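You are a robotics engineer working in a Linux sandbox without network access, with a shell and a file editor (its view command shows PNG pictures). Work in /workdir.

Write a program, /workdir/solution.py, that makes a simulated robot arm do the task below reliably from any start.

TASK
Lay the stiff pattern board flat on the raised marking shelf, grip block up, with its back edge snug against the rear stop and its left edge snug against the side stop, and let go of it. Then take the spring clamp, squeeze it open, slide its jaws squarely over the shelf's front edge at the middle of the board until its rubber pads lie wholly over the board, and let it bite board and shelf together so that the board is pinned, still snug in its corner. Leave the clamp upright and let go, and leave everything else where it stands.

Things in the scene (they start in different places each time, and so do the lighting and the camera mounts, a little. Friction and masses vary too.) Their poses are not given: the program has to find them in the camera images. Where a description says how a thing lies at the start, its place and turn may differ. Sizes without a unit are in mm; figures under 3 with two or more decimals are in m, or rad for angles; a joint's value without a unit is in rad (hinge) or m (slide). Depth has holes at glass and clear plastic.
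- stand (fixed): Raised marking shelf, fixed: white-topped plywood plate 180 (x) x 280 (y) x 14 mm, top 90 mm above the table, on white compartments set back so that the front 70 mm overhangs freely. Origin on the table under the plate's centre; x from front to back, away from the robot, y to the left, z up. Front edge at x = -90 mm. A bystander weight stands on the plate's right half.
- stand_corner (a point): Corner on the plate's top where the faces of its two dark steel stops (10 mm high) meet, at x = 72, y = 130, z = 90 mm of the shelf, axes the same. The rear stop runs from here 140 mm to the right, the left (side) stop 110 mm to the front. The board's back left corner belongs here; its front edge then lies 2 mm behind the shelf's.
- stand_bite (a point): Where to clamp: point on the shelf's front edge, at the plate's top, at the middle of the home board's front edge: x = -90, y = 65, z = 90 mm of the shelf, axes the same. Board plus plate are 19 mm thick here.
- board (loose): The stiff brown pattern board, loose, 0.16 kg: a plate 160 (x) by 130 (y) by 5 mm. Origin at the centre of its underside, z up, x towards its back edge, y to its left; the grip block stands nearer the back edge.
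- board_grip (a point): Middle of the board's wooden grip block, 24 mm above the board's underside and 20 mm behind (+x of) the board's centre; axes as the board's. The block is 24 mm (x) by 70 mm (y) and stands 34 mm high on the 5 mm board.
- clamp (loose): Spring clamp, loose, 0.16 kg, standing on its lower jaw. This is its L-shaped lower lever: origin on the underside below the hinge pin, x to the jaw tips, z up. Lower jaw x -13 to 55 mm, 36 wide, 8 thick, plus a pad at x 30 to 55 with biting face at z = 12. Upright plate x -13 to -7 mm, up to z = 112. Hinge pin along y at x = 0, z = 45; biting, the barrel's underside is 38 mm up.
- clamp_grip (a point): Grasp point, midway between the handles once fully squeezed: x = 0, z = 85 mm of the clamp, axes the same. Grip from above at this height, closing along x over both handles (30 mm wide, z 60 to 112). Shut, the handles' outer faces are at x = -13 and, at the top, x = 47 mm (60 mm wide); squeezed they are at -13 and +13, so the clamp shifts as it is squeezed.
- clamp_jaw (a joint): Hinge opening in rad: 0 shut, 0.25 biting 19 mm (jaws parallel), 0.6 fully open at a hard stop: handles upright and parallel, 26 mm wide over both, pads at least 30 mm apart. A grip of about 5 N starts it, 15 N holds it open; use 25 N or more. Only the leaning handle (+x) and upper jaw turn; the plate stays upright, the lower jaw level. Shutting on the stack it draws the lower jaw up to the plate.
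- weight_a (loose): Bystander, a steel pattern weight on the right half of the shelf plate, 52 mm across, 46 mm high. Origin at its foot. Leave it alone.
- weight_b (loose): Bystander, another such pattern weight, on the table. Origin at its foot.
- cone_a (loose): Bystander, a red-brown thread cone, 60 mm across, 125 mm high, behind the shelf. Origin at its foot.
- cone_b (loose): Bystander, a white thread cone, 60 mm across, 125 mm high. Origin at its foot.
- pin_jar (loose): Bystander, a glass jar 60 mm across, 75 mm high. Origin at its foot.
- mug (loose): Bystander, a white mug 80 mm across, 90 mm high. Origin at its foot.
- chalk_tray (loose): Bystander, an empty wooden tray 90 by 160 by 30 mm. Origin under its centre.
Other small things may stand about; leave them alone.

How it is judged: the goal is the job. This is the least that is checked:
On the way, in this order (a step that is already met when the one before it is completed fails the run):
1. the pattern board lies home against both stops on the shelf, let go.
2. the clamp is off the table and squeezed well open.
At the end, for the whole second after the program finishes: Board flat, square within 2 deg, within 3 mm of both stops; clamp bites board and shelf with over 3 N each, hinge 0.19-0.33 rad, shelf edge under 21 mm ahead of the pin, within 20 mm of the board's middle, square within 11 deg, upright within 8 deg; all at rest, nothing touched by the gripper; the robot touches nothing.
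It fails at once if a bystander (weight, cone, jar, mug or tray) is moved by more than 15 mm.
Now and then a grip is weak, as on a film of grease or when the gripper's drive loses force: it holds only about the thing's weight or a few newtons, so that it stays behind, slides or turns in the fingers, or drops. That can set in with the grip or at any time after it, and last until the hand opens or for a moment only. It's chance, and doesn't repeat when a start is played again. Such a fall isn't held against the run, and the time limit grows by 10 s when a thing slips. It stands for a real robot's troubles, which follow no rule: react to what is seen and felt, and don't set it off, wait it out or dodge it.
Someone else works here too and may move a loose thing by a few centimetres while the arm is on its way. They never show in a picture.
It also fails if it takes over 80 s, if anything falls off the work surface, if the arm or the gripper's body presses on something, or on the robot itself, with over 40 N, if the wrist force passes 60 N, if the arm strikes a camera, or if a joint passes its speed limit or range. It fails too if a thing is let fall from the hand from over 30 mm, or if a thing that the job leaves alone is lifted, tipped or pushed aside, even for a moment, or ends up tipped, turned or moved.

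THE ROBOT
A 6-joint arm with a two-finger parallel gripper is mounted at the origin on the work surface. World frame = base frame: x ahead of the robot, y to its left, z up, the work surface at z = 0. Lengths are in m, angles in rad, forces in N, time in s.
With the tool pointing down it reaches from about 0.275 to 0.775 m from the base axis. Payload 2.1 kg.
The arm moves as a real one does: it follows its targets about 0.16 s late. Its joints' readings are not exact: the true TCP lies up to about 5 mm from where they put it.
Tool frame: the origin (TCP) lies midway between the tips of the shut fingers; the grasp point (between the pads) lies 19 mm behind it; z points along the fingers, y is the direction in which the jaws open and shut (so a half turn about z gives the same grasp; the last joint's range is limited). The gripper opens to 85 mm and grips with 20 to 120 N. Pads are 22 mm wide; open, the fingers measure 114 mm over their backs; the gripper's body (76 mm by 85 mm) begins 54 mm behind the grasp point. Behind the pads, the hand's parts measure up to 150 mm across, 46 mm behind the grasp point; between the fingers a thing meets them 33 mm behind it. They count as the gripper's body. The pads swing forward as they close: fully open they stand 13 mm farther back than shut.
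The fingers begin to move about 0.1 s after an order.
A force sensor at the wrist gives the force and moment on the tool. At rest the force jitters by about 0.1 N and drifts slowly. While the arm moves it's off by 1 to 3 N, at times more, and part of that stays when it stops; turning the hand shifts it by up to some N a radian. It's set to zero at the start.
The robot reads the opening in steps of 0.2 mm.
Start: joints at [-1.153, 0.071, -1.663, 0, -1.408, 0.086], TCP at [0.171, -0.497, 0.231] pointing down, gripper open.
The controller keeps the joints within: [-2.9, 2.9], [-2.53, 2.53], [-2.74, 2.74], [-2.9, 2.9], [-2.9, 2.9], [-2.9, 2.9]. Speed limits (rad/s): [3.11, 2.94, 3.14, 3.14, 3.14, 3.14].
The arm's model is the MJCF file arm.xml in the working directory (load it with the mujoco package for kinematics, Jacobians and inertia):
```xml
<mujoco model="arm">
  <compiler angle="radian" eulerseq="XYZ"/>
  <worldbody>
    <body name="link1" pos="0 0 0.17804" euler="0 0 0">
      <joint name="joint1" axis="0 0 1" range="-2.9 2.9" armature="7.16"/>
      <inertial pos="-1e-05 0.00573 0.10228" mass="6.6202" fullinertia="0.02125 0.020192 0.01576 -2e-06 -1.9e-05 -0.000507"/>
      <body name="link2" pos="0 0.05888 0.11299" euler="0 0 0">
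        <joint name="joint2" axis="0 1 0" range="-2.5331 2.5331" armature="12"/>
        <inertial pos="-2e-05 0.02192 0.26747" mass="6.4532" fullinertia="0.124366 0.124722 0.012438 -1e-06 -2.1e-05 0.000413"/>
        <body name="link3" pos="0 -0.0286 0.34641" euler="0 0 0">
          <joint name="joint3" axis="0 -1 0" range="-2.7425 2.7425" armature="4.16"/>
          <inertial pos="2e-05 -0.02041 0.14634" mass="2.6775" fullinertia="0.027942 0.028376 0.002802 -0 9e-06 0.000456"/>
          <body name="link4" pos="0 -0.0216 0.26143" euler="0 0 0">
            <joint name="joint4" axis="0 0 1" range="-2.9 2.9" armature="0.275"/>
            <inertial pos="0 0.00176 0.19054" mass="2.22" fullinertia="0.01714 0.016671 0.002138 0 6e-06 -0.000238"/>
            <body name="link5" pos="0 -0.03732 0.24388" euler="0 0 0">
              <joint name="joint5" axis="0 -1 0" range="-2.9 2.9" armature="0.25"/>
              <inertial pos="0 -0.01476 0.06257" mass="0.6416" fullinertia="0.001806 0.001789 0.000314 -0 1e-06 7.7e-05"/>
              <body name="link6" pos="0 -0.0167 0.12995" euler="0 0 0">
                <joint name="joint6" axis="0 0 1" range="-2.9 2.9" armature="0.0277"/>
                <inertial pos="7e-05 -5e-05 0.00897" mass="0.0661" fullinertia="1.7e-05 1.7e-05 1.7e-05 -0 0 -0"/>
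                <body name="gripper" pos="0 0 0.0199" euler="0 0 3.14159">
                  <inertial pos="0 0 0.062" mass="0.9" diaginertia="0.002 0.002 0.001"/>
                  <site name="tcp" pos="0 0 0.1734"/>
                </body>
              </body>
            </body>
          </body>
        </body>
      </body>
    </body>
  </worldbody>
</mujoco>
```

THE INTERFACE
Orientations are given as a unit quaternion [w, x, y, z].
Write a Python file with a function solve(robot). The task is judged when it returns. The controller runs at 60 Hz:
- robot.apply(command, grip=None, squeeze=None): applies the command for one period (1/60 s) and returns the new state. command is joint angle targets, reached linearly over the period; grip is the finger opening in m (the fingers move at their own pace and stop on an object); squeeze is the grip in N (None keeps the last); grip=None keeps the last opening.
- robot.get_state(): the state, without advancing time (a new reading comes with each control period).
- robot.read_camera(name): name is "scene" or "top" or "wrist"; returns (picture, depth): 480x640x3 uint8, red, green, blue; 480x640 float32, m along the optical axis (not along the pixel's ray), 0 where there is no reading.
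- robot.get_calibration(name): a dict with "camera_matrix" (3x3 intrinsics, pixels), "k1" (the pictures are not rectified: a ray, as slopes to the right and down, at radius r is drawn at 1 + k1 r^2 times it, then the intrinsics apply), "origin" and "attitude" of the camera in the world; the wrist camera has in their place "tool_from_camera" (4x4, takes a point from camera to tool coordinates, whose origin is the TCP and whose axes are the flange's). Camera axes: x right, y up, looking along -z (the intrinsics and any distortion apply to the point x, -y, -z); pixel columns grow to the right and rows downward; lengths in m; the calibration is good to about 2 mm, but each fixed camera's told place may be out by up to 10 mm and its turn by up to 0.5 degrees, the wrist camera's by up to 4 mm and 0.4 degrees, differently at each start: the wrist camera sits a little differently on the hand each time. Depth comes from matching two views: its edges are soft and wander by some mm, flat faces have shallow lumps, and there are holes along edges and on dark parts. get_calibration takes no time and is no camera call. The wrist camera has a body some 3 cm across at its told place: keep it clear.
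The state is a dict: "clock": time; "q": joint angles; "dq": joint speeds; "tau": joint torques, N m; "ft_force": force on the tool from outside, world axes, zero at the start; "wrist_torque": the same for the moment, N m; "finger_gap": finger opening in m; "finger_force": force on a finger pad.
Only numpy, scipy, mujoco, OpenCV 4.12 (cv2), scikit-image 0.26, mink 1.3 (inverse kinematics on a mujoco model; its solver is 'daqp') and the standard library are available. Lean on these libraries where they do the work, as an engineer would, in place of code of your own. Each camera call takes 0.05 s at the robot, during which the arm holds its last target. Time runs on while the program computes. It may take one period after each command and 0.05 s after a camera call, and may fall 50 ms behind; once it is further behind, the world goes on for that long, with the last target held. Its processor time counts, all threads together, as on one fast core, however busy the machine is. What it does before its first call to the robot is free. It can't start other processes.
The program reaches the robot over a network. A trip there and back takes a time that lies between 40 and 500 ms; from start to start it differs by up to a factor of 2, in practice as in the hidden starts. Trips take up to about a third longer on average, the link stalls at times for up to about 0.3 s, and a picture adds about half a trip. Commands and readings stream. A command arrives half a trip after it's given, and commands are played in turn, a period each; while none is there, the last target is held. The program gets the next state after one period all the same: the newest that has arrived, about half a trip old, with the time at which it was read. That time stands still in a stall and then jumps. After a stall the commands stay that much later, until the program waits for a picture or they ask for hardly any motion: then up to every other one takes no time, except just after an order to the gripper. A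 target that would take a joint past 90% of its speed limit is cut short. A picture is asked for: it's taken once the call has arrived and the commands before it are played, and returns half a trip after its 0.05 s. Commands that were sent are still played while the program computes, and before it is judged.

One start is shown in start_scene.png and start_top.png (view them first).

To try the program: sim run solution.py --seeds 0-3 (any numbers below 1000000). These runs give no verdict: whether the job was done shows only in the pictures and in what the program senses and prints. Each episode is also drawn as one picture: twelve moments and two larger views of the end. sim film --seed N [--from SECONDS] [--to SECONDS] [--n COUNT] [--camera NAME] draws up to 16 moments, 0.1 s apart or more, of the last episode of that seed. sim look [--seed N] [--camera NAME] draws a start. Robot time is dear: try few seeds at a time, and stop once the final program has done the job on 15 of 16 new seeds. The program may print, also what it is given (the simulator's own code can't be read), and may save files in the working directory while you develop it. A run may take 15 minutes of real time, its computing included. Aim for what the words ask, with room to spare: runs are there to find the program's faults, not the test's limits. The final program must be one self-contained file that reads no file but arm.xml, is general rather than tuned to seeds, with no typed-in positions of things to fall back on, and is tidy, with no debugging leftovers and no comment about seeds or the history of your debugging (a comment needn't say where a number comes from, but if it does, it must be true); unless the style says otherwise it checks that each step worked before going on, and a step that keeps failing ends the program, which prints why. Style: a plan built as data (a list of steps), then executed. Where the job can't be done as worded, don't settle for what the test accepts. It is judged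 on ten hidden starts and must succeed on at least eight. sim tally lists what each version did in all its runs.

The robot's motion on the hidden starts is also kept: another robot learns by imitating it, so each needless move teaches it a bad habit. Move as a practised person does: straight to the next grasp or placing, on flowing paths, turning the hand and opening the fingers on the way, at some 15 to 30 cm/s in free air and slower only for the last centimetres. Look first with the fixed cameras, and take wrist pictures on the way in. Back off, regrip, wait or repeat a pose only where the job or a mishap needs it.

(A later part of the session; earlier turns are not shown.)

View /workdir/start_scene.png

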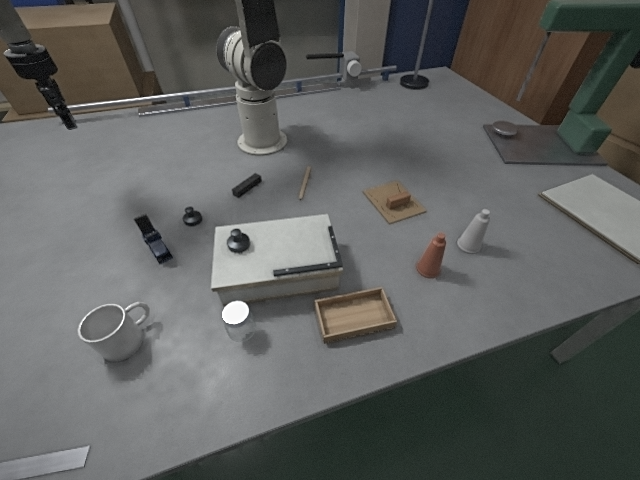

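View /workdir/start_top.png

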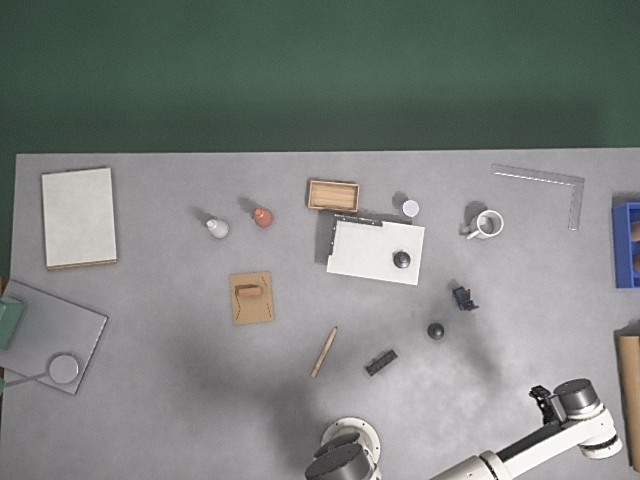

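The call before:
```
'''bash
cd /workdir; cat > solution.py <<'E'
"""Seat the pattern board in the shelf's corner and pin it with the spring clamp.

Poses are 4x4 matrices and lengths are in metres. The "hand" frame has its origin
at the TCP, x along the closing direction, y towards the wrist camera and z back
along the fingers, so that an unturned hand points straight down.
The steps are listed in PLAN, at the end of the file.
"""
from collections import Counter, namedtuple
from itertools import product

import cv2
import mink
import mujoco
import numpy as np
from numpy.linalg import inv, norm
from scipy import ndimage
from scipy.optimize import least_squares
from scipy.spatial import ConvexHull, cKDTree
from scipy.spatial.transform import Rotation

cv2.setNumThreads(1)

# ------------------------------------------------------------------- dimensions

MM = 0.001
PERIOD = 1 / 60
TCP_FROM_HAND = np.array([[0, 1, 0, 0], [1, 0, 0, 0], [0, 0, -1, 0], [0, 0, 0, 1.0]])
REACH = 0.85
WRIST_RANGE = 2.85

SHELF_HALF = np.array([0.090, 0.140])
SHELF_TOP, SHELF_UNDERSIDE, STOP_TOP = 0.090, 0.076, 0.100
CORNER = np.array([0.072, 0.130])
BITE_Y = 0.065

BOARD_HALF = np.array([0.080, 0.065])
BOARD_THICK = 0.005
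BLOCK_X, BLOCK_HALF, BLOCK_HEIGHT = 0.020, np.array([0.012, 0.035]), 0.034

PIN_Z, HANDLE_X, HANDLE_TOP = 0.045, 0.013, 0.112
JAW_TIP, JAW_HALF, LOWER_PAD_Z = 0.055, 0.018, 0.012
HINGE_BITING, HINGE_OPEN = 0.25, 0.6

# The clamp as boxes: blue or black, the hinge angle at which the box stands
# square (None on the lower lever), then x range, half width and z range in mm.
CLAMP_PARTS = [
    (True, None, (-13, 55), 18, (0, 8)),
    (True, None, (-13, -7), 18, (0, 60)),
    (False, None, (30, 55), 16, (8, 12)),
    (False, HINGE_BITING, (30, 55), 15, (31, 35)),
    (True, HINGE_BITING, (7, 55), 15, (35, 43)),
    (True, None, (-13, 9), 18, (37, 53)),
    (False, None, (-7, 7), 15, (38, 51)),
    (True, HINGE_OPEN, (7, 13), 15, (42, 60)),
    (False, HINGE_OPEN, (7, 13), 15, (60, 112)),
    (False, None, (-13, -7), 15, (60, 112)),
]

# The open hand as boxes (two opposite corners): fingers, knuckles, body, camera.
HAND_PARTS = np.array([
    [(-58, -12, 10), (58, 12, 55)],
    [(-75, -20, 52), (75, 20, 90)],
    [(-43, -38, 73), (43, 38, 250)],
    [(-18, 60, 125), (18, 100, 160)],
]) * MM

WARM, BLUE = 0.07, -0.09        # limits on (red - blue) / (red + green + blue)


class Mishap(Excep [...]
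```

    near[near] = norm(view.xyz[near] - np.median(view.xyz[blue], axis=0), axis=1) < 0.11
    blob = max(blobs(morph(near, cv2.MORPH_CLOSE, 5), 1), key=lambda b: (b & blue).sum())
    chosen = blob & near & view.crisp()
    if chosen.sum() < 100:
        return None
    return thin(view.xyz[chosen], 400).astype(float), thin(blue[chosen], 400)


def measure_loose_clamp(view, shelf):
    """The fit of the shut clamp, standing on the table or fallen over; or None."""
    table = table_plane(view)
    seen = clamp_points(view, shelf, table)
    if seen is None:
        return None
    points, blue = transform(inv(table), seen[0]), seen[1]
    middle = np.median(points, axis=0)

    def resting(attitude, floor):
        lying = attitude @ inv(CLAMP_MIDDLE)
        lying = raised(lying, floor - transform(lying, CLAMP.corners)[..., 2].min())
        return [pose(*middle[:2], yaw=yaw) @ lying for yaw in np.radians(np.arange(0, 360, 20))]

    best = CLAMP.fit(resting(pose(), 0.0), 0.0, points, blue, [0, 1, 3], tries=3)
    if best.error > CLOSE_FIT:
        floor = SHELF_TOP if np.percentile(points[:, 2], 10) > SHELF_TOP else 0.0
        for pitch, roll in ((0, 0), (0, 90), (0, -90), (-90, 0), (85, 0)):
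            guesses = resting(pose(pitch=np.radians(pitch), roll=np.radians(roll)), floor)
            fit = CLAMP.fit(guesses, 0.0, points, blue, [0, 1, 3], tries=3)
            if fit.error > CLOSE_FIT:
                fit = CLAMP.refine(fit.pose, 0.0, points, blue, list(range(6)))
            if fit.error < 0.8 * best.error:
                best = fit
            if best.error < CLOSE_FIT:
                break
    return best._replace(pose=table @ best.pose) if best.error < FAIR_FIT else None


def track_clamp(view, shelf, expected, hinge):
    """The fit of the clamp in the fingers or on the shelf's edge, near where expected; or None."""
    seen = clamp_points(view, shelf, raised(shelf, 0.015))
    if seen is None:
        return None
    tips = pose(z=HANDLE_TOP - 0.015)
    guesses = [expected @ tips @ pose(z=z, pitch=pitch, roll=roll) @ inv(tips)
               for z, pitch, roll in product((0, 0.006, -0.008, -0.016), (0, -0.15, 0.15), (0, -0.3, 0.3))]
    guesses += [expected @ pose(x) for x in (-0.01, -0.02, -0.03)]
    best = CLAMP.fit(guesses, hinge, *seen, list(range(7)))
    return best if best.error < FAIR_FIT else None


# ---------------------------------------------------------------------- the arm

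FAST, BRISK, SLOW = 0.28, 0.16, 0.03        # speeds in m/s
TURN_RADIUS = 0.15                          # a turn of 1 rad takes as long as a move of this length
FINGER_LEAD = 4                             # periods by which the fingers answer sooner than the arm


def pad_setback(gap):
    """How far the pads stand back from where they are when shut."""
    return 0.0572 - np.sqrt(0.0575 ** 2 - (gap / 2 - 0.0055) ** 2)


def neutral_yaw(hand):
    """About the hand's yaw when the last joint is at zero and the hand is at this place."""
    return np.arctan2(hand[1, 3], hand[0, 3]) + 0.11 - np.pi / 2


def wrist_angle(hand):
    return wrapped(neutral_yaw(hand) - coordinates(hand)[3])


def within_wrist_range(hand):
    """The same pose, turned about the fingers as little as the last joint's range demands."""
    angle = wrist_angle(hand)
    return hand @ pose(yaw=angle - np.clip(angle, -WRIST_RANGE, WRIST_RANGE))


class Arm:
    def __init__(self, robot, model):
        self.robot = robot
        self.goal, self.probe = mink.Configuration(model), mink.Configuration(model)
        self.task = mink.FrameTask("tcp", "site", position_cost=1.0, orientation_cost=0.3)
        self.state = robot.get_state()
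        self.goal.update(self.state["q"])
        self.target = self.hand()
        self.grip, self.squeeze = self.gap, 40.0

    def hand(self):
        """Where the hand was at the latest reading."""
        self.probe.update(self.state["q"])
        return self.probe.get_transform_frame_to_world("tcp", "site").as_matrix() @ TCP_FROM_HAND

    @property
    def gap(self):
        return self.state["finger_gap"]

    @property
    def force(self):
        return np.asarray(self.state["ft_force"])

    def pushed(self, limit):
        """A test of whether the wrist force has changed by this much since now."""
        before = self.force
        return lambda: norm(self.force - before) > limit

    def command(self, target):
        self.task.set_target(mink.SE3.from_matrix(target @ TCP_FROM_HAND))
        for _ in range(2):
            self.goal.integrate_inplace(mink.solve_ik(self.goal, [self.task], 1.0, "daqp", 1e-5), 1.0)
        self.target = target
        self.state = self.robot.apply(self.goal.q, self.grip, self.squeeze)

    def hold(self, seconds, until=lambda: False):
        for _ in range(round(seconds / PERIOD)):
            if until():
                break
            self.command(self.target)
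        return until()

    def follow(self, legs, blend=0.4, stop=lambda: False):
        """Flow through the (pose, speed) legs. Brakes and returns False if `stop` comes true."""
        poses = [self.target] + [leg[0] for leg in legs]
        knots = np.array([coordinates(T) for T in poses])
        knots[:, 3] = [neutral_yaw(T) - wrist_angle(T) for T in poses]
        steps = np.diff(knots, axis=0)
        lengths = np.maximum(norm(steps[:, :3], axis=1), TURN_RADIUS * norm(steps[:, 3:], axis=1))
        times = np.append(0, np.cumsum(lengths / [leg[1] for leg in legs]))
        ticks = np.arange(0, times[-1] + PERIOD, PERIOD)
        path = np.column_stack([np.interp(ticks, times, column) for column in knots.T])
        window = np.hanning(round(blend / PERIOD) + 2)[1:-1]
        path = np.pad(path, ((len(window) // 2,) * 2, (0, 0)), mode="edge")
        path = ndimage.convolve1d(path, window / window.sum(), axis=0, mode="nearest")
        for i, values in enumerate(path):
            self.command(pose(*values))
            if stop():
                stride = values - path[max(i - 1, 0)]
                for share in np.linspace(1, 0, 2 + int(norm(stride[:3]) / (0.5 * MM)))[1:-1]:
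                    values = values + share * stride
                    self.command(pose(*values))
                return False
        return True

    def move_with_fingers(self, poses, gaps):
        """Play a pose and a finger gap per period, so that they come about together."""
        for target, gap in zip(poses + poses[-1:] * FINGER_LEAD, gaps[:1] * FINGER_LEAD + gaps):
            self.grip = gap
            self.command(target)


def route(start, end, obstacles, box, held=np.eye(4), speed=FAST):
    """Legs for the hand that take a load from start to end, over the obstacles in between.

    `box` is two opposite corners of the load, and `held` the hand, in the load's frame.
    """
    a, b = coordinates(start), coordinates(end)
    b[3] = a[3] + (neutral_yaw(end @ held) - wrist_angle(end @ held)
                   - neutral_yaw(start @ held) + wrist_angle(start @ held))
    low, high = np.asarray(box)
    profile = [(0.0, a[2]), (1.0, b[2]), (0.5, -1.0)]
    for share in np.linspace(0, 1, 25):
        xy = transform(inv(pose(*(a + share * (b - a))[:4])), obstacles)[:, :2]
        under = np.all((xy > low[:2] - 0.02) & (xy < high[:2] + 0.02), axis=1)
        if under.any():
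            profile.append((share, obstacles[under, 2].max() + 0.02 - low[2]))
    profile = np.array(profile)
    legs = []
    for share, z in sorted(map(tuple, profile[ConvexHull(profile).vertices])):
        on_line = a + share * (b - a)
        if z > on_line[2] + 0.002:
            legs.append((at_height(pose(*on_line), z) @ held, speed))
    return legs + [(end @ held, speed)]


def ease(seconds):
    return (1 - np.cos(np.linspace(0, np.pi, round(seconds / PERIOD)))) / 2


# ---------------------------------------------------------------------- the job

BOARD_HOME = pose(*(CORNER - BOARD_HALF), SHELF_TOP)        # in the shelf's frame
CLAMP_HOME = pose(-SHELF_HALF[0] - 0.011, BITE_Y, SHELF_UNDERSIDE - LOWER_PAD_Z)
CLAMP_READY = CLAMP_HOME @ pose(-0.065, 0, -0.003)
BOARD_GRASP = pose(BLOCK_X, 0, 0.013)                       # the hand, in the board's frame
BOARD_BOX = [(*-BOARD_HALF, 0.0), (*BOARD_HALF, BOARD_THICK)]
CLAMP_BOX = [(-HANDLE_X, -JAW_HALF, 0.0), (JAW_TIP, JAW_HALF, HANDLE_TOP)]
FINGER_BOX = [(-0.05, -0.012, 0.0), (0.05, 0.012, 0.05)]
ENGAGE = 0.033                      # how far the handles' tips reach up the pads
EMPTY, SPRUNG = 0.018, 0.033        # finger gaps: nothing held below, clamp not held open above
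SEARCH_HEIGHT = 0.22
HALF_TURN = pose(yaw=np.pi)


class Job:
    """The robot, and what is known so far about where things are."""

    def __init__(self, robot):
        model = mujoco.MjModel.from_xml_path("arm.xml")
        self.robot, self.arm = robot, Arm(robot, model)
        self.start = self.arm.target
        self.top_lens = Lens(robot.get_calibration("top"))
        wrist = robot.get_calibration("wrist")
        self.wrist_lens, self.mount = Lens(wrist), TCP_FROM_HAND @ wrist["tool_from_camera"]
        self.shelf = self.board = self.clamp = self.obstacles = None
        self.view = None            # the latest wrist picture
        self.held = None            # the hand, in the frame of the thing it holds
        self.hinge = 0.0
        self.lost = False           # whether the thing to fetch has to be searched for

    def look(self, settle):
        arm = self.arm
        arm.hold(settle)
        picture, depth = self.robot.read_camera("wrist")
        arm.state = self.robot.get_state()
        arm.hold(0.4, until=lambda: norm(arm.hand()[:3, 3] - arm.target[:3, 3]) < 0.004)
        hand = arm.hand()
        self.view = View(picture, depth, self.wrist_lens, hand @ self.mount, hand)
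        return self.view

    def clutter(self):
        """Points (x, y, top) that a carried thing has to clear, the shelf included."""
        xs, ys = np.meshgrid(*(np.linspace(-half, half, 15) for half in SHELF_HALF))
        plate = np.column_stack([xs.ravel(), ys.ravel(), np.full(xs.size, STOP_TOP)])
        return np.vstack([self.obstacles, transform(at_height(levelled(self.shelf), 0), plate)])

    def reach(self, hand, also_clear=()):
        """Take the empty hand there, over the clutter and over the listed (pose, box) things."""
        tops = [transform(T, np.linspace(*box, 5) * [1, 1, 0] + [0, 0, box[1][2]]) for T, box in also_clear]
        start, legs = self.arm.target, []
        if tilt(start) > 0.05:
            legs = [(start @ pose(z=0.05), BRISK)]
            start = levelled(legs[0][0])
        self.arm.follow(legs + route(start, within_wrist_range(hand), np.vstack([self.clutter(), *tops]), FINGER_BOX))

    def descend(self, grasp, approach, name):
        arm = self.arm
        above = grasp @ pose(z=approach)
        legs = [(above, BRISK), (grasp @ pose(z=0.012), BRISK), (grasp, 0.08)]
        if not arm.follow(legs, 0.3, stop=arm.pushed(10)):
            arm.follow([(above, BRISK)], 0.1)
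            raise Mishap(f"the fingers met something on the way to the {name}")

    def lift_clear(self, thing, box, height):
        """Poses that lift a held thing, drawing it out first if it reaches under the shelf."""
        corners = transform(inv(self.shelf) @ thing, box_corners(box))
        outline = np.vstack([np.linspace(a, b, 8) for a, b in product(corners, corners)])
        room = SHELF_HALF + 0.004
        under = outline[np.all(np.abs(outline[:, :2]) < room, axis=1) & (outline[:, 2] < SHELF_UNDERSIDE - 0.01)]
        if not len(under):
            return [raised(thing, height)]
        exits = [(-room[0] - under[:, 0].max(), 0), (0, -room[1] - under[:, 1].max()),
                 (0, room[1] - under[:, 1].min())]
        shift = np.array(min(exits, key=norm))
        out = pose(*self.shelf[:2, :2] @ shift * (1 + 0.006 / norm(shift)), 0.004) @ thing
        return [out, raised(out, height)]

    def dropped(self, name, resume):
        """Open the empty hand; returns the mishap, and about where the thing must be."""
        self.lost, self.arm.grip = True, 0.082
        where = self.arm.hand() @ inv(self.held)
        return Mishap(f"the {name} slipped out of the fingers", resume), where

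    def board_is_home(self, board, slack):
        if board is None:
            return False
        off = inv(self.shelf @ BOARD_HOME) @ board
        x, y, z, yaw = np.abs(coordinates(off)[:4])
        print("  board off", (coordinates(off) * 1000).round(1))
        return max(x, y) < slack and z < 0.003 and yaw < np.radians(1.2) and tilt(off) < 0.025


def survey(job):
    view = overhead_view(job.robot, job.top_lens)
    job.shelf, job.board, job.clamp = spot_shelf(view), spot_board(view), spot_clamp(view)
    job.obstacles = spot_obstacles(view, job.shelf, job.clamp)


def search(job, where, measure, spot, also_clear):
    """Look down on where a thing was lost; failing that, stand aside for the top camera."""
    for _ in range(2):
        x, y = where[:2, 3]
        job.reach(pose(x, y, SEARCH_HEIGHT, coordinates(job.arm.target)[3]), also_clear)
        found = measure(job.look(0.1))
        if found is not None:
            job.lost = False
            return found
        job.reach(job.start, also_clear)
        where = spot(overhead_view(job.robot, job.top_lens))
    raise Mishap("neither camera shows how it lies")


def find_board(job):
    job.arm.grip = 0.060
    clamp = [(job.clamp, CLAMP_BOX)]
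    board = None
    if not job.lost:
        job.reach(levelled(raised(job.board @ BOARD_GRASP, 0.065)), clamp)
        board = measure_board(job.look(0.08))
    if board is None:
        board = search(job, job.board, measure_board, spot_board, clamp)
    job.board = levelled(board) if tilt(board) < 0.03 else board


def grip_board(job):
    arm = job.arm
    job.descend(within_wrist_range(job.board @ BOARD_GRASP), 0.045, "board")
    job.held = BOARD_GRASP
    arm.grip, arm.squeeze = 0.0, 40.0
    arm.hold(1.2, until=lambda: arm.gap < 2 * BLOCK_HALF[0] + 0.003)
    if not arm.hold(0.15, until=lambda: arm.state["finger_force"] > 15) or not EMPTY < arm.gap < SPRUNG:
        arm.grip = 0.060
        arm.hold(1.0, until=lambda: arm.gap > SPRUNG)
        raise Mishap("the fingers have no firm hold of the grip block")


def carry_board(job):
    """Bring the board over its place, a little short of both stops so that they stay in view."""
    arm = job.arm
    board = arm.target @ inv(job.held)
    hover = job.shelf @ BOARD_HOME @ pose(-0.018, -0.012, 0.03)
    lifts = job.lift_clear(board, BOARD_BOX, 0.035 + 0.1 * np.sin(tilt(board)))
    if norm((hover - board)[:2, 3]) < 0.05 and tilt(board) < 0.1:
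        legs = [(at_height(board, hover[2, 3]) @ job.held, BRISK), (hover @ job.held, BRISK)]
    else:
        clutter = np.vstack([job.clutter(), transform(job.clamp, CLAMP.corners.reshape(-1, 3))])
        legs = [(T @ job.held, BRISK) for T in lifts]
        legs += route(levelled(lifts[-1]), hover, clutter, BOARD_BOX, job.held)
    if not arm.follow(legs, stop=lambda: arm.gap < EMPTY):
        mishap, job.board = job.dropped("board", find_board)
        raise mishap


def seat_board(job):
    """Measure board and shelf in one picture, lower the board and press it into the corner."""
    arm = job.arm
    view = job.look(0.18)
    job.board = view.hand @ inv(job.held)
    board = track_board(view, job.board)
    if board is None or norm((board - job.board)[:3, 3]) > 0.008:
        board = measure_board(view)
    if arm.gap < EMPTY:
        mishap, job.board = job.dropped("board", find_board)
        raise mishap
    if board is None:
        raise Mishap("the wrist camera does not show the board in the hand")
    job.shelf, job.held = measure_shelf(view, job.shelf), inv(board) @ view.hand
    print("  held", (coordinates(job.held) * 1000).round(1))
    home, free = job.shelf @ BOARD_HOME, arm.force
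    press, blocked = np.array([MM, MM]), arm.pushed(18)
    legs = [(home @ pose(-0.007, -0.007, 0.012) @ job.held, 0.10),
            (home @ pose(-0.003, -0.003, 0.5 * MM) @ job.held, SLOW)]
    for _ in range(3):
        legs.append((home @ pose(*press, 0.2 * MM) @ job.held, 0.015))
        if not arm.follow(legs, 0.3, stop=lambda: blocked() or arm.gap < EMPTY):
            arm.follow([(arm.hand(), BRISK)], 0.1)
            break

        def felt():
            return (free - arm.force) @ home[:3, :2] > 1.2

        if arm.hold(0.35, until=lambda: felt().all()):
            break
        press, legs = press + 1.2 * MM * ~felt(), []
    print("  press", press, ((arm.force - free) @ home[:3, :3]).round(1))


def release_board(job):
    arm = job.arm
    arm.hold(0.1)
    arm.grip = 0.060
    arm.hold(1.2, until=lambda: arm.gap > 2 * BLOCK_HALF[0] + 0.002)
    job.board = job.shelf @ BOARD_HOME
    if not job.board_is_home(track_board(job.look(0.05), job.board), 1.6 * MM):
        raise Mishap("the board does not lie snug in the corner")
    job.lost = False


def astride(hinge, lean=1.0):
    """The hand's pose on the clamp, with a handle's tip on each pad, and the finger gap.

    At full lean the hand halves the angle between the handles. Their tips then keep
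    their places on the pads as the clamp opens or shuts, and nothing has to slide.
    """
    fixed = np.array([-HANDLE_X, 0, HANDLE_TOP])
    leaning = transform(hinged(hinge - HINGE_OPEN), [HANDLE_X, 0, HANDLE_TOP])
    between = pose(*(fixed + leaning) / 2, pitch=lean * (HINGE_OPEN - hinge) / 2)
    gap = (leaning - fixed) @ between[:3, 0]
    return between @ pose(z=-ENGAGE - pad_setback(gap) + (1 - lean) * 0.004), gap


def on_the_edge(job):
    """Whether the clamp, as last seen, hangs on the shelf's front edge."""
    off = inv(job.shelf @ CLAMP_HOME) @ job.clamp
    return -0.05 < off[0, 3] < 0.03 and abs(off[2, 3]) < 0.025 and tilt(off) < 0.6


def find_clamp(job):
    if job.hinge > 0 and not job.lost:
        return
    arm = job.arm
    board = [(job.board @ pose(BLOCK_X), [(*-BLOCK_HALF, 0), (*BLOCK_HALF, BOARD_THICK + BLOCK_HEIGHT)])]

    def measure(view):
        fit = measure_loose_clamp(view, job.shelf)
        if fit is None or fit.error > CLOSE_FIT:
            hanging = track_clamp(view, job.shelf, job.shelf @ CLAMP_HOME, HINGE_BITING)
            if hanging is not None and hanging.hinge > 0.08 and (fit is None or hanging.error < fit.error):
                return hanging
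        return fit

    fit = None
    if not job.lost:
        job.reach(job.clamp @ pose(0.03, 0, 0.15), board + [(job.clamp, CLAMP_BOX)])
        arm.grip = 0.082
        fit = measure(job.look(0.08))
    if fit is None:
        fit = search(job, job.clamp @ CLAMP_MIDDLE, measure, spot_clamp, board)
    print("  clamp", round(fit.error * 1000, 2), coordinates(fit.pose).round(3), round(fit.hinge, 2))
    job.clamp, job.hinge = levelled(fit.pose) if tilt(fit.pose) < 0.03 else fit.pose, fit.hinge


def clearest(job, grasps):
    """The index of the first grasp that the wrist can reach with the hand clear of other things."""
    view = job.view
    points = view.xyz[::3, ::3][(view.crisp() & view.off_the_fingers())[::3, ::3]].astype(float)
    points = points[points[:, 2] > 0.008]
    low, high = np.array(CLAMP_BOX)
    local = transform(inv(job.clamp), points)
    points = points[~np.all((local > low - 0.005) & (local < high + 0.005), axis=1)]
    costs = []
    for grasp in grasps:
        local = transform(inv(grasp), points)[:, None]
        hits = np.all((local > HAND_PARTS[:, 0] - 0.006) & (local < HAND_PARTS[:, 1] + 0.006), axis=2).sum()
        overturn = abs(wrist_angle(grasp)) + max(tilt(grasp) - 0.35, 0) - WRIST_RANGE
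        costs.append(max(hits - 3, 0) + 1000 * (overturn > 0.1))
    print("  grasp costs", costs)
    return int(np.argmin(costs))


def put_clamp_down(job, clamp):
    """Stand the held clamp, now at this pose, on the nearest free spot of the table and let go."""
    arm = job.arm
    held = inv(clamp) @ arm.target
    here = (clamp @ CLAMP_MIDDLE)[:2, 3]
    steps = np.arange(-0.24, 0.25, 0.015)
    spots = here + np.array(list(product(steps, steps)))
    clutter = job.clutter()
    room = np.minimum(cKDTree(clutter[:, :2]).query(spots)[0] - 0.055,
                      cKDTree(clutter[clutter[:, 2] > 0.08, :2]).query(spots)[0] - 0.085)
    awkward = np.abs(norm(spots, axis=1) - 0.5) > 0.18
    spot = spots[np.argmin(norm(spots - here, axis=1) + 10 * np.maximum(-room, 0) + awkward)]
    stand = pose(*spot, job.shelf[2, 3], coordinates(job.shelf)[3]) @ pose(-CLAMP_MIDDLE[0, 3])
    if tilt(clamp) < 0.5:
        stand = pose(*spot, job.shelf[2, 3], coordinates(clamp)[3]) @ pose(-CLAMP_MIDDLE[0, 3])
    start = levelled(clamp) if tilt(clamp) < 0.5 else at_height(pose(*here, yaw=coordinates(stand)[3]), 0.07)
    legs = route(start, raised(stand, 0.018), clutter, CLAMP_BOX, held, BRISK)
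    still_held = arm.follow(legs, stop=lambda: arm.gap < EMPTY)
    if still_held:
        arm.follow([(raised(stand, -0.002) @ held, SLOW)], 0.2, stop=arm.pushed(4))
    job.clamp, job.hinge = stand, 0.0
    if EMPTY < arm.gap < SPRUNG and abs(held[1, 0]) < 0.5:
        ease_handles(arm, arm.target @ inv(held), held, HINGE_OPEN, 0.0)
    arm.grip = 0.082
    arm.hold(1.2, until=lambda: arm.gap > 0.07)
    job.lost = not still_held


def stand_clamp_up(job):
    """Pinch a clamp that lies on its back or its nose by the edges of a handle, and right it."""
    arm = job.arm
    on_back = job.clamp[2, 0] > 0
    handle = hinged(-HINGE_OPEN) @ pose(0.010, 0, 0.095) if on_back else pose(-0.010, 0, 0.095)
    helds = [pose(*handle[:3, 3], pitch=pitch if on_back else -pitch) @ pose(z=-0.016, yaw=yaw)
             for pitch in (0.85, 1.1) for yaw in ((np.pi / 2, -np.pi / 2) if on_back else (-np.pi / 2, np.pi / 2))]
    job.held = helds[clearest(job, [job.clamp @ held for held in helds])]
    arm.grip = 0.060
    job.descend(job.clamp @ job.held, 0.06, "clamp")
    arm.grip, arm.squeeze = 0.0, 70.0
    arm.hold(1.2, until=lambda: arm.state["finger_force"] > 30)
    lifts = job.lift_clear(job.clamp, CLAMP_BOX, 0.07)
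    arm.follow([(T @ job.held, BRISK) for T in lifts])
    put_clamp_down(job, lifts[-1])
    raise Mishap("the clamp had fallen over and had to be stood up")


def ease_handles(arm, clamp, held, start, end, lean=1.0, lift=0.0, seconds=0.7):
    """Work the handles from one hinge angle to another while the lower jaw keeps its place."""
    offset = inv(astride(start, lean)[0]) @ held
    poses, gaps = [], []
    for share in ease(seconds):
        hand, gap = astride(start + share * (end - start), lean)
        poses.append(raised(clamp @ hand @ offset, share * lift))
        gaps.append(gap + np.sign(start - end) * 0.002)
    arm.move_with_fingers(poses, gaps)
    return inv(raised(clamp, lift)) @ poses[-1]


def squeeze_clamp(job):
    arm, clamp = job.arm, job.clamp
    if abs(clamp[2, 0]) > 0.7:
        stand_clamp_up(job)
    if clamp[2, 2] < -0.5:
        raise Mishap("the clamp stands on its handles")
    if tilt(clamp) < 0.7:
        options = [(lean, flip) for flip in (pose(), HALF_TURN) for lean in (1.0, 0.6, 0.2)]
    else:
        side, pad = -np.sign(clamp[2, 1]), pose(z=0.014)
        facing = pose() if side < 0 else HALF_TURN
        options = [(1.0, pad @ pose(roll=side * roll) @ inv(pad) @ facing @ flip)
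                   for flip in (pose(), HALF_TURN) for roll in (0.8, 1.0, 1.2)]
    helds = [astride(job.hinge, lean)[0] @ twist for lean, twist in options]
    choice = clearest(job, [clamp @ held for held in helds])
    lean, grasp = options[choice][0], within_wrist_range(clamp @ helds[choice])
    arm.grip = 0.082
    job.descend(grasp, 0.06, "clamp")
    arm.grip, arm.squeeze = astride(job.hinge, lean)[1] - 0.002, 35.0
    arm.hold(0.15)
    clamp = grasp @ inv(helds[choice])
    lift = -0.003 if on_the_edge(job) else 0.012
    job.held = ease_handles(arm, clamp, helds[choice], job.hinge, HINGE_OPEN, lean, lift)
    job.clamp, arm.grip = raised(clamp, lift), 0.0
    arm.hold(0.7, until=lambda: arm.gap < SPRUNG)
    check_hold(job)


def check_hold(job):
    """Raise a mishap, with the hand freed, unless the clamp is still held open."""
    arm = job.arm
    if arm.gap < EMPTY:
        mishap, job.clamp = job.dropped("clamp", find_clamp)
        job.hinge = 0.0
        raise mishap
    if arm.gap > SPRUNG:
        hinges = np.linspace(HINGE_OPEN, 0, 13)
        hinge = np.interp(arm.gap, [astride(h)[1] for h in hinges], hinges)
        job.clamp = arm.target @ inv(job.held)
        if on_the_edge(job) and (inv(job.shelf @ CLAMP_HOME) @ job.clamp)[0, 3] > -0.04:
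            raise Mishap("the grip gave way with the jaws on the shelf", inspect)
        put_clamp_down(job, job.clamp @ astride(HINGE_OPEN)[0] @ inv(astride(hinge)[0]))
        raise Mishap("the grip does not hold the clamp open", find_clamp)


def carry_clamp(job):
    """Bring the open clamp in front of the board's middle, going round the shelf."""
    arm = job.arm
    clamp, shelf = arm.target @ inv(job.held), levelled(job.shelf)
    ready = shelf @ CLAMP_READY
    if on_the_edge(job):
        legs = [(clamp @ pose(-0.03) @ job.held, 0.06), (ready @ job.held, 0.08)]
    else:
        lifts = job.lift_clear(clamp, CLAMP_BOX, 0.02 + 0.05 * np.sin(tilt(clamp)))
        x, y, z, yaw = coordinates(inv(shelf) @ lifts[-1])[:4]
        stations = [shelf @ pose(x, y, z, yaw), ready]
        if x > CLAMP_READY[0, 3] + 0.01 and abs(y) > SHELF_HALF[1]:
            beside = np.sign(y) * min(abs(y), SHELF_HALF[1] + 0.05)
            stations.insert(1, shelf @ pose(CLAMP_READY[0, 3] - 0.01, beside, CLAMP_READY[2, 3], yaw / 2))
        legs = [(T @ job.held, BRISK) for T in lifts]
        for start, end in zip(stations, stations[1:]):
            legs += route(start, end, job.clutter(), CLAMP_BOX, job.held, 0.25)
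    arm.follow(legs, stop=lambda: not EMPTY < arm.gap < SPRUNG)
    check_hold(job)
    if not np.allclose(arm.target, legs[-1][0], atol=MM):
        job.clamp = arm.target @ inv(job.held)
        raise Mishap("the grip on the clamp faltered", carry_clamp)


def slide_clamp_on(job):
    """Measure clamp and board in one picture, and slide the jaws over the shelf's edge."""
    arm = job.arm
    view = job.look(0.15)
    check_hold(job)
    expected = view.hand @ inv(job.held)
    fit = track_clamp(view, job.shelf, expected, HINGE_OPEN)
    if fit is None:
        put_clamp_down(job, expected)
        raise Mishap("the clamp does not hang in the fingers as it should", find_clamp)
    slip = inv(expected) @ fit.pose
    print("  in hand", round(fit.error * 1000, 2), (coordinates(slip) * 1000).round(1), round(fit.hinge, 3))
    if tilt(slip) > 0.25 or transform(slip, [0, 0, HANDLE_TOP])[2] < HANDLE_TOP - 0.019 or fit.hinge < 0.5:
        put_clamp_down(job, fit.pose)
        raise Mishap("the clamp has shifted in the fingers", find_clamp)
    board = track_board(view, job.shelf @ BOARD_HOME, (0.005, 0.003))
    if not job.board_is_home(board, 2.6 * MM):
        put_clamp_down(job, fit.pose)
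        raise Mishap("the board is no longer in its corner", find_board)

    job.held = inv(fit.pose) @ view.hand
    seen = board @ inv(BOARD_HOME) @ CLAMP_HOME
    home = pose(*(seen - job.shelf @ CLAMP_HOME)[:3, 3]) @ job.shelf @ CLAMP_HOME
    path = [((-0.050, -0.004), 0.06), ((-0.037, -0.004), 0.025), ((-0.010, -0.004), 0.06), ((0.0, -0.0015), SLOW)]
    bumped = arm.pushed(6)
    legs = [(home @ pose(x, 0, z) @ job.held, speed) for (x, z), speed in path]
    if not arm.follow(legs, 0.3, stop=lambda: bumped() or not EMPTY < arm.gap < SPRUNG):
        if EMPTY < arm.gap < SPRUNG or (inv(home) @ arm.hand() @ inv(job.held))[0, 3] < -0.04:
            arm.follow([(home @ inv(CLAMP_HOME) @ CLAMP_READY @ job.held, 0.08)], 0.1,
                       stop=lambda: arm.gap < EMPTY)
        check_hold(job)
        raise Mishap("the jaws caught on something")


def release_clamp(job):
    """Let the jaws shut with the lower one kept in place, so that the board is not dragged."""
    arm = job.arm
    ease_handles(arm, arm.target @ inv(job.held), job.held, HINGE_OPEN, HINGE_BITING, seconds=0.6)


def inspect(job):
    """Open the fingers, draw them off the handles, and check the whole result."""
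    arm = job.arm
    arm.grip = 0.076
    arm.hold(1.2, until=lambda: arm.gap > 0.056)
    off = arm.target @ pose(z=0.045)
    arm.follow([(off, BRISK), (levelled(at_height(off, job.shelf[2, 3] + 0.21)), BRISK)])
    view = job.look(0.15)
    home = job.shelf @ CLAMP_HOME
    fit = track_clamp(view, job.shelf, home, HINGE_BITING)
    if fit is None:
        job.clamp, job.hinge, job.lost = job.shelf @ CLAMP_READY, 0.0, True
        raise Mishap("the clamp is not on the shelf's edge")
    job.clamp, job.hinge = fit.pose, float(np.clip(fit.hinge, 0.05, HINGE_OPEN))
    off = inv(home) @ fit.pose
    print("  clamp off", round(fit.error * 1000, 2), (coordinates(off) * 1000).round(1), round(fit.hinge, 3))
    x, y, z, yaw = coordinates(off)[:4]
    if not (x > -0.007 and abs(y) < 0.014 and abs(z) < 0.005 and abs(yaw) < np.radians(7)
            and tilt(off) < np.radians(5) and abs(fit.hinge - HINGE_BITING) < 0.07):
        raise Mishap("the clamp does not bite squarely and deep enough")
    if not job.board_is_home(track_board(view, job.shelf @ BOARD_HOME), 2.6 * MM):
        raise Mishap("the board has left its corner under the clamp")


Step = namedtuple("Step", "name action retry_from")

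PLAN = [
    Step("survey the table", survey, survey),
    Step("find the board", find_board, find_board),
    Step("grip the board", grip_board, find_board),
    Step("carry the board to the shelf", carry_board, find_board),
    Step("seat the board in the corner", seat_board, carry_board),
    Step("let go of the board and check it", release_board, find_board),
    Step("find the clamp", find_clamp, find_clamp),
    Step("squeeze the clamp open", squeeze_clamp, find_clamp),
    Step("carry the clamp to the shelf", carry_clamp, find_clamp),
    Step("slide the jaws over the edge", slide_clamp_on, slide_clamp_on),
    Step("let the clamp bite", release_clamp, inspect),
    Step("let go and check the result", inspect, find_clamp),
]
MAX_FAILURES = 4


def solve(robot):
    job = Job(robot)
    actions = [step.action for step in PLAN]
    failures, index = Counter(), 0
    while index < len(PLAN):
        step = PLAN[index]
        try:
            step.action(job)
            index += 1
        except Mishap as mishap:
            print(f"{job.arm.state['clock']:.1f} s, {step.name}: {mishap}")
            failures[step] += 1
            if failures[step] >= MAX_FAILURES:
                print(f"Giving up: '{step.name}' failed {MAX_FAILURES} times.")
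                return
            index = actions.index(mishap.resume or step.retry_from)
    print(f"{job.arm.state['clock']:.1f} s: the board is pinned in its corner.")
E
sed -i 's/from cur import \*/from solution import */; s/^import cur$/import solution as cur/; s/cal\[.tool_from_camera.\]),H/cal["tool_from_camera"],H),H/' h.py
cat > t6.py <<'E'
from h import *
import glob
L=Log(8937); t=time.time(); tv=L.top(); sh=spot_shelf(tv); c=spot_clamp(tv); print(coordinates(sh),coordinates(spot_board(tv)),coordinates(c),len(spot_obstacles(tv,sh,c)),time.time()-t)
t=time.time();v,H,p=L.view(1); print(coordinates(measure_board(v)),time.time()-t)
t=time.time();v,H,p=L.view(2); sh=measure_shelf(v,sh); print(coordinates(sh),coordinates(track_board(v,H@inv(BOARD_GRASP))),time.time()-t)
for i,r in ((3,(.012,.004)),(5,(.005,.003)),(6,(.012,.004))):
    t=time.time();v,H,p=L.view(i); print(i,coordinates(inv(sh@BOARD_HOME)@track_board(v,sh@BOARD_HOME,r)),time.time()-t)
t=time.time();v,H,p=L.view(4); f=measure_loose_clamp(v,sh); print(f.error,coordinates(f.pose),time.time()-t)
t=time.time();v,H,p=L.view(5); f=track_clamp(v,sh,H@inv(astride(.6)[0]),.6); print(f.error,coordinates(inv(f.pose)@H),f.hinge,time.time()-t)
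t=time.time();v,H,p=L.view(6); f=track_clamp(v,sh,sh@CLAMP_HOME,.25); print(f.error,coordinates(inv(sh@CLAMP_HOME)@f.pose),f.hinge,time.time()-t)
out=[]
for g in sorted(glob.glob('data/g*')):
    d=pickle.load(open(g,'rb')); L.pics=[('top',d['top'],d['top_cal'])]; tv=L.top(); c=spot_clamp(tv); sh=spot_shelf(tv); b=spot_board(tv); print(coordinates(c))
    p=cv2.resize(d['top'][0][...,::-1],None,fx=2,fy=2,interpolation=cv2.INTER_CUBIC)
    draw(p,tv,c,box(np.array([.034,.018]),0,(.021,0),6),k=2);draw(p,tv,sh,box(SHELF_HALF,.09),k=2);draw(p,tv,b,box(BOARD_HALF,.005),k=2)
    o=spot_obstacles(tv,sh,c)
    for h,col in ((.015,(255,255,0)),(.05,(255,0,0)),(.115,(0,255,255)),(.14,(0,0,255))): draw(p,tv,np.eye(4),o[np.isclose(o[:,2],h)]*[1,1,0],col,k=2)
    out.append(p[300:900,300:1200])
cv2.imwrite('pics/a.png',np.vstack([np.hstack(out[i:i+2]) for i in (0,2,4)]))
E
OMP_NUM_THREADS=1 python t6.py
```

View /workdir/pics/a.png

```text
[ 0.6538 -0.0239  0.      0.2135 -0.      0.    ] [ 0.5639  0.3795  0.     -0.0063  0.      0.    ] [ 0.3832 -0.2991  0.     -0.2094 -0.      0.    ] 1651 0.059078216552734375
[ 0.5697  0.3807  0.0038  0.0301 -0.0024  0.0001] 0.10560894012451172
[ 0.6569 -0.0252  0.0031  0.2067 -0.0019 -0.0034] [ 0.6157  0.0202  0.12    0.2119 -0.0018 -0.001 ] 0.05162787437438965
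3 [-0.0009  0.0005  0.001   0.003   0.0004 -0.0007] 0.022648096084594727
5 [ 0.0005  0.001   0.0009  0.0019 -0.0017 -0.0003] 0.02001476287841797
6 [ 0.0004  0.0006  0.0004  0.002  -0.0077  0.0002] 0.01976609230041504
0.0007450057966088542 [ 0.392  -0.3038  0.0035 -0.1158 -0.0019 -0.0049] 0.024387836456298828
0.0006830037508193779 [ 0.0006 -0.0025  0.0794  0.0079 -0.0005  0.0143] 0.6072354827978813 0.03859210014343262
0.0008168087802974778 [-0.0067  0.001  -0.0002  0.0063  0.0349  0.007 ] 0.2869772062549916 0.04281258583068848
[ 0.569  -0.4026  0.      0.     -0.      0.    ]
[ 0.383  -0.2989  0.     -0.2094 -0.      0.    ]
[ 0.4959 -0.4344  0.      0.3142 -0.      0.    ]
[ 0.4292 -0.3723  0.     -0.4189 -0.      0.    ]
[ 0.5933 -0.2866  0.      0.2094 -0.      0.    ]
[ 0.3939  0.4637  0.      0.     -0.      0.    ]
```

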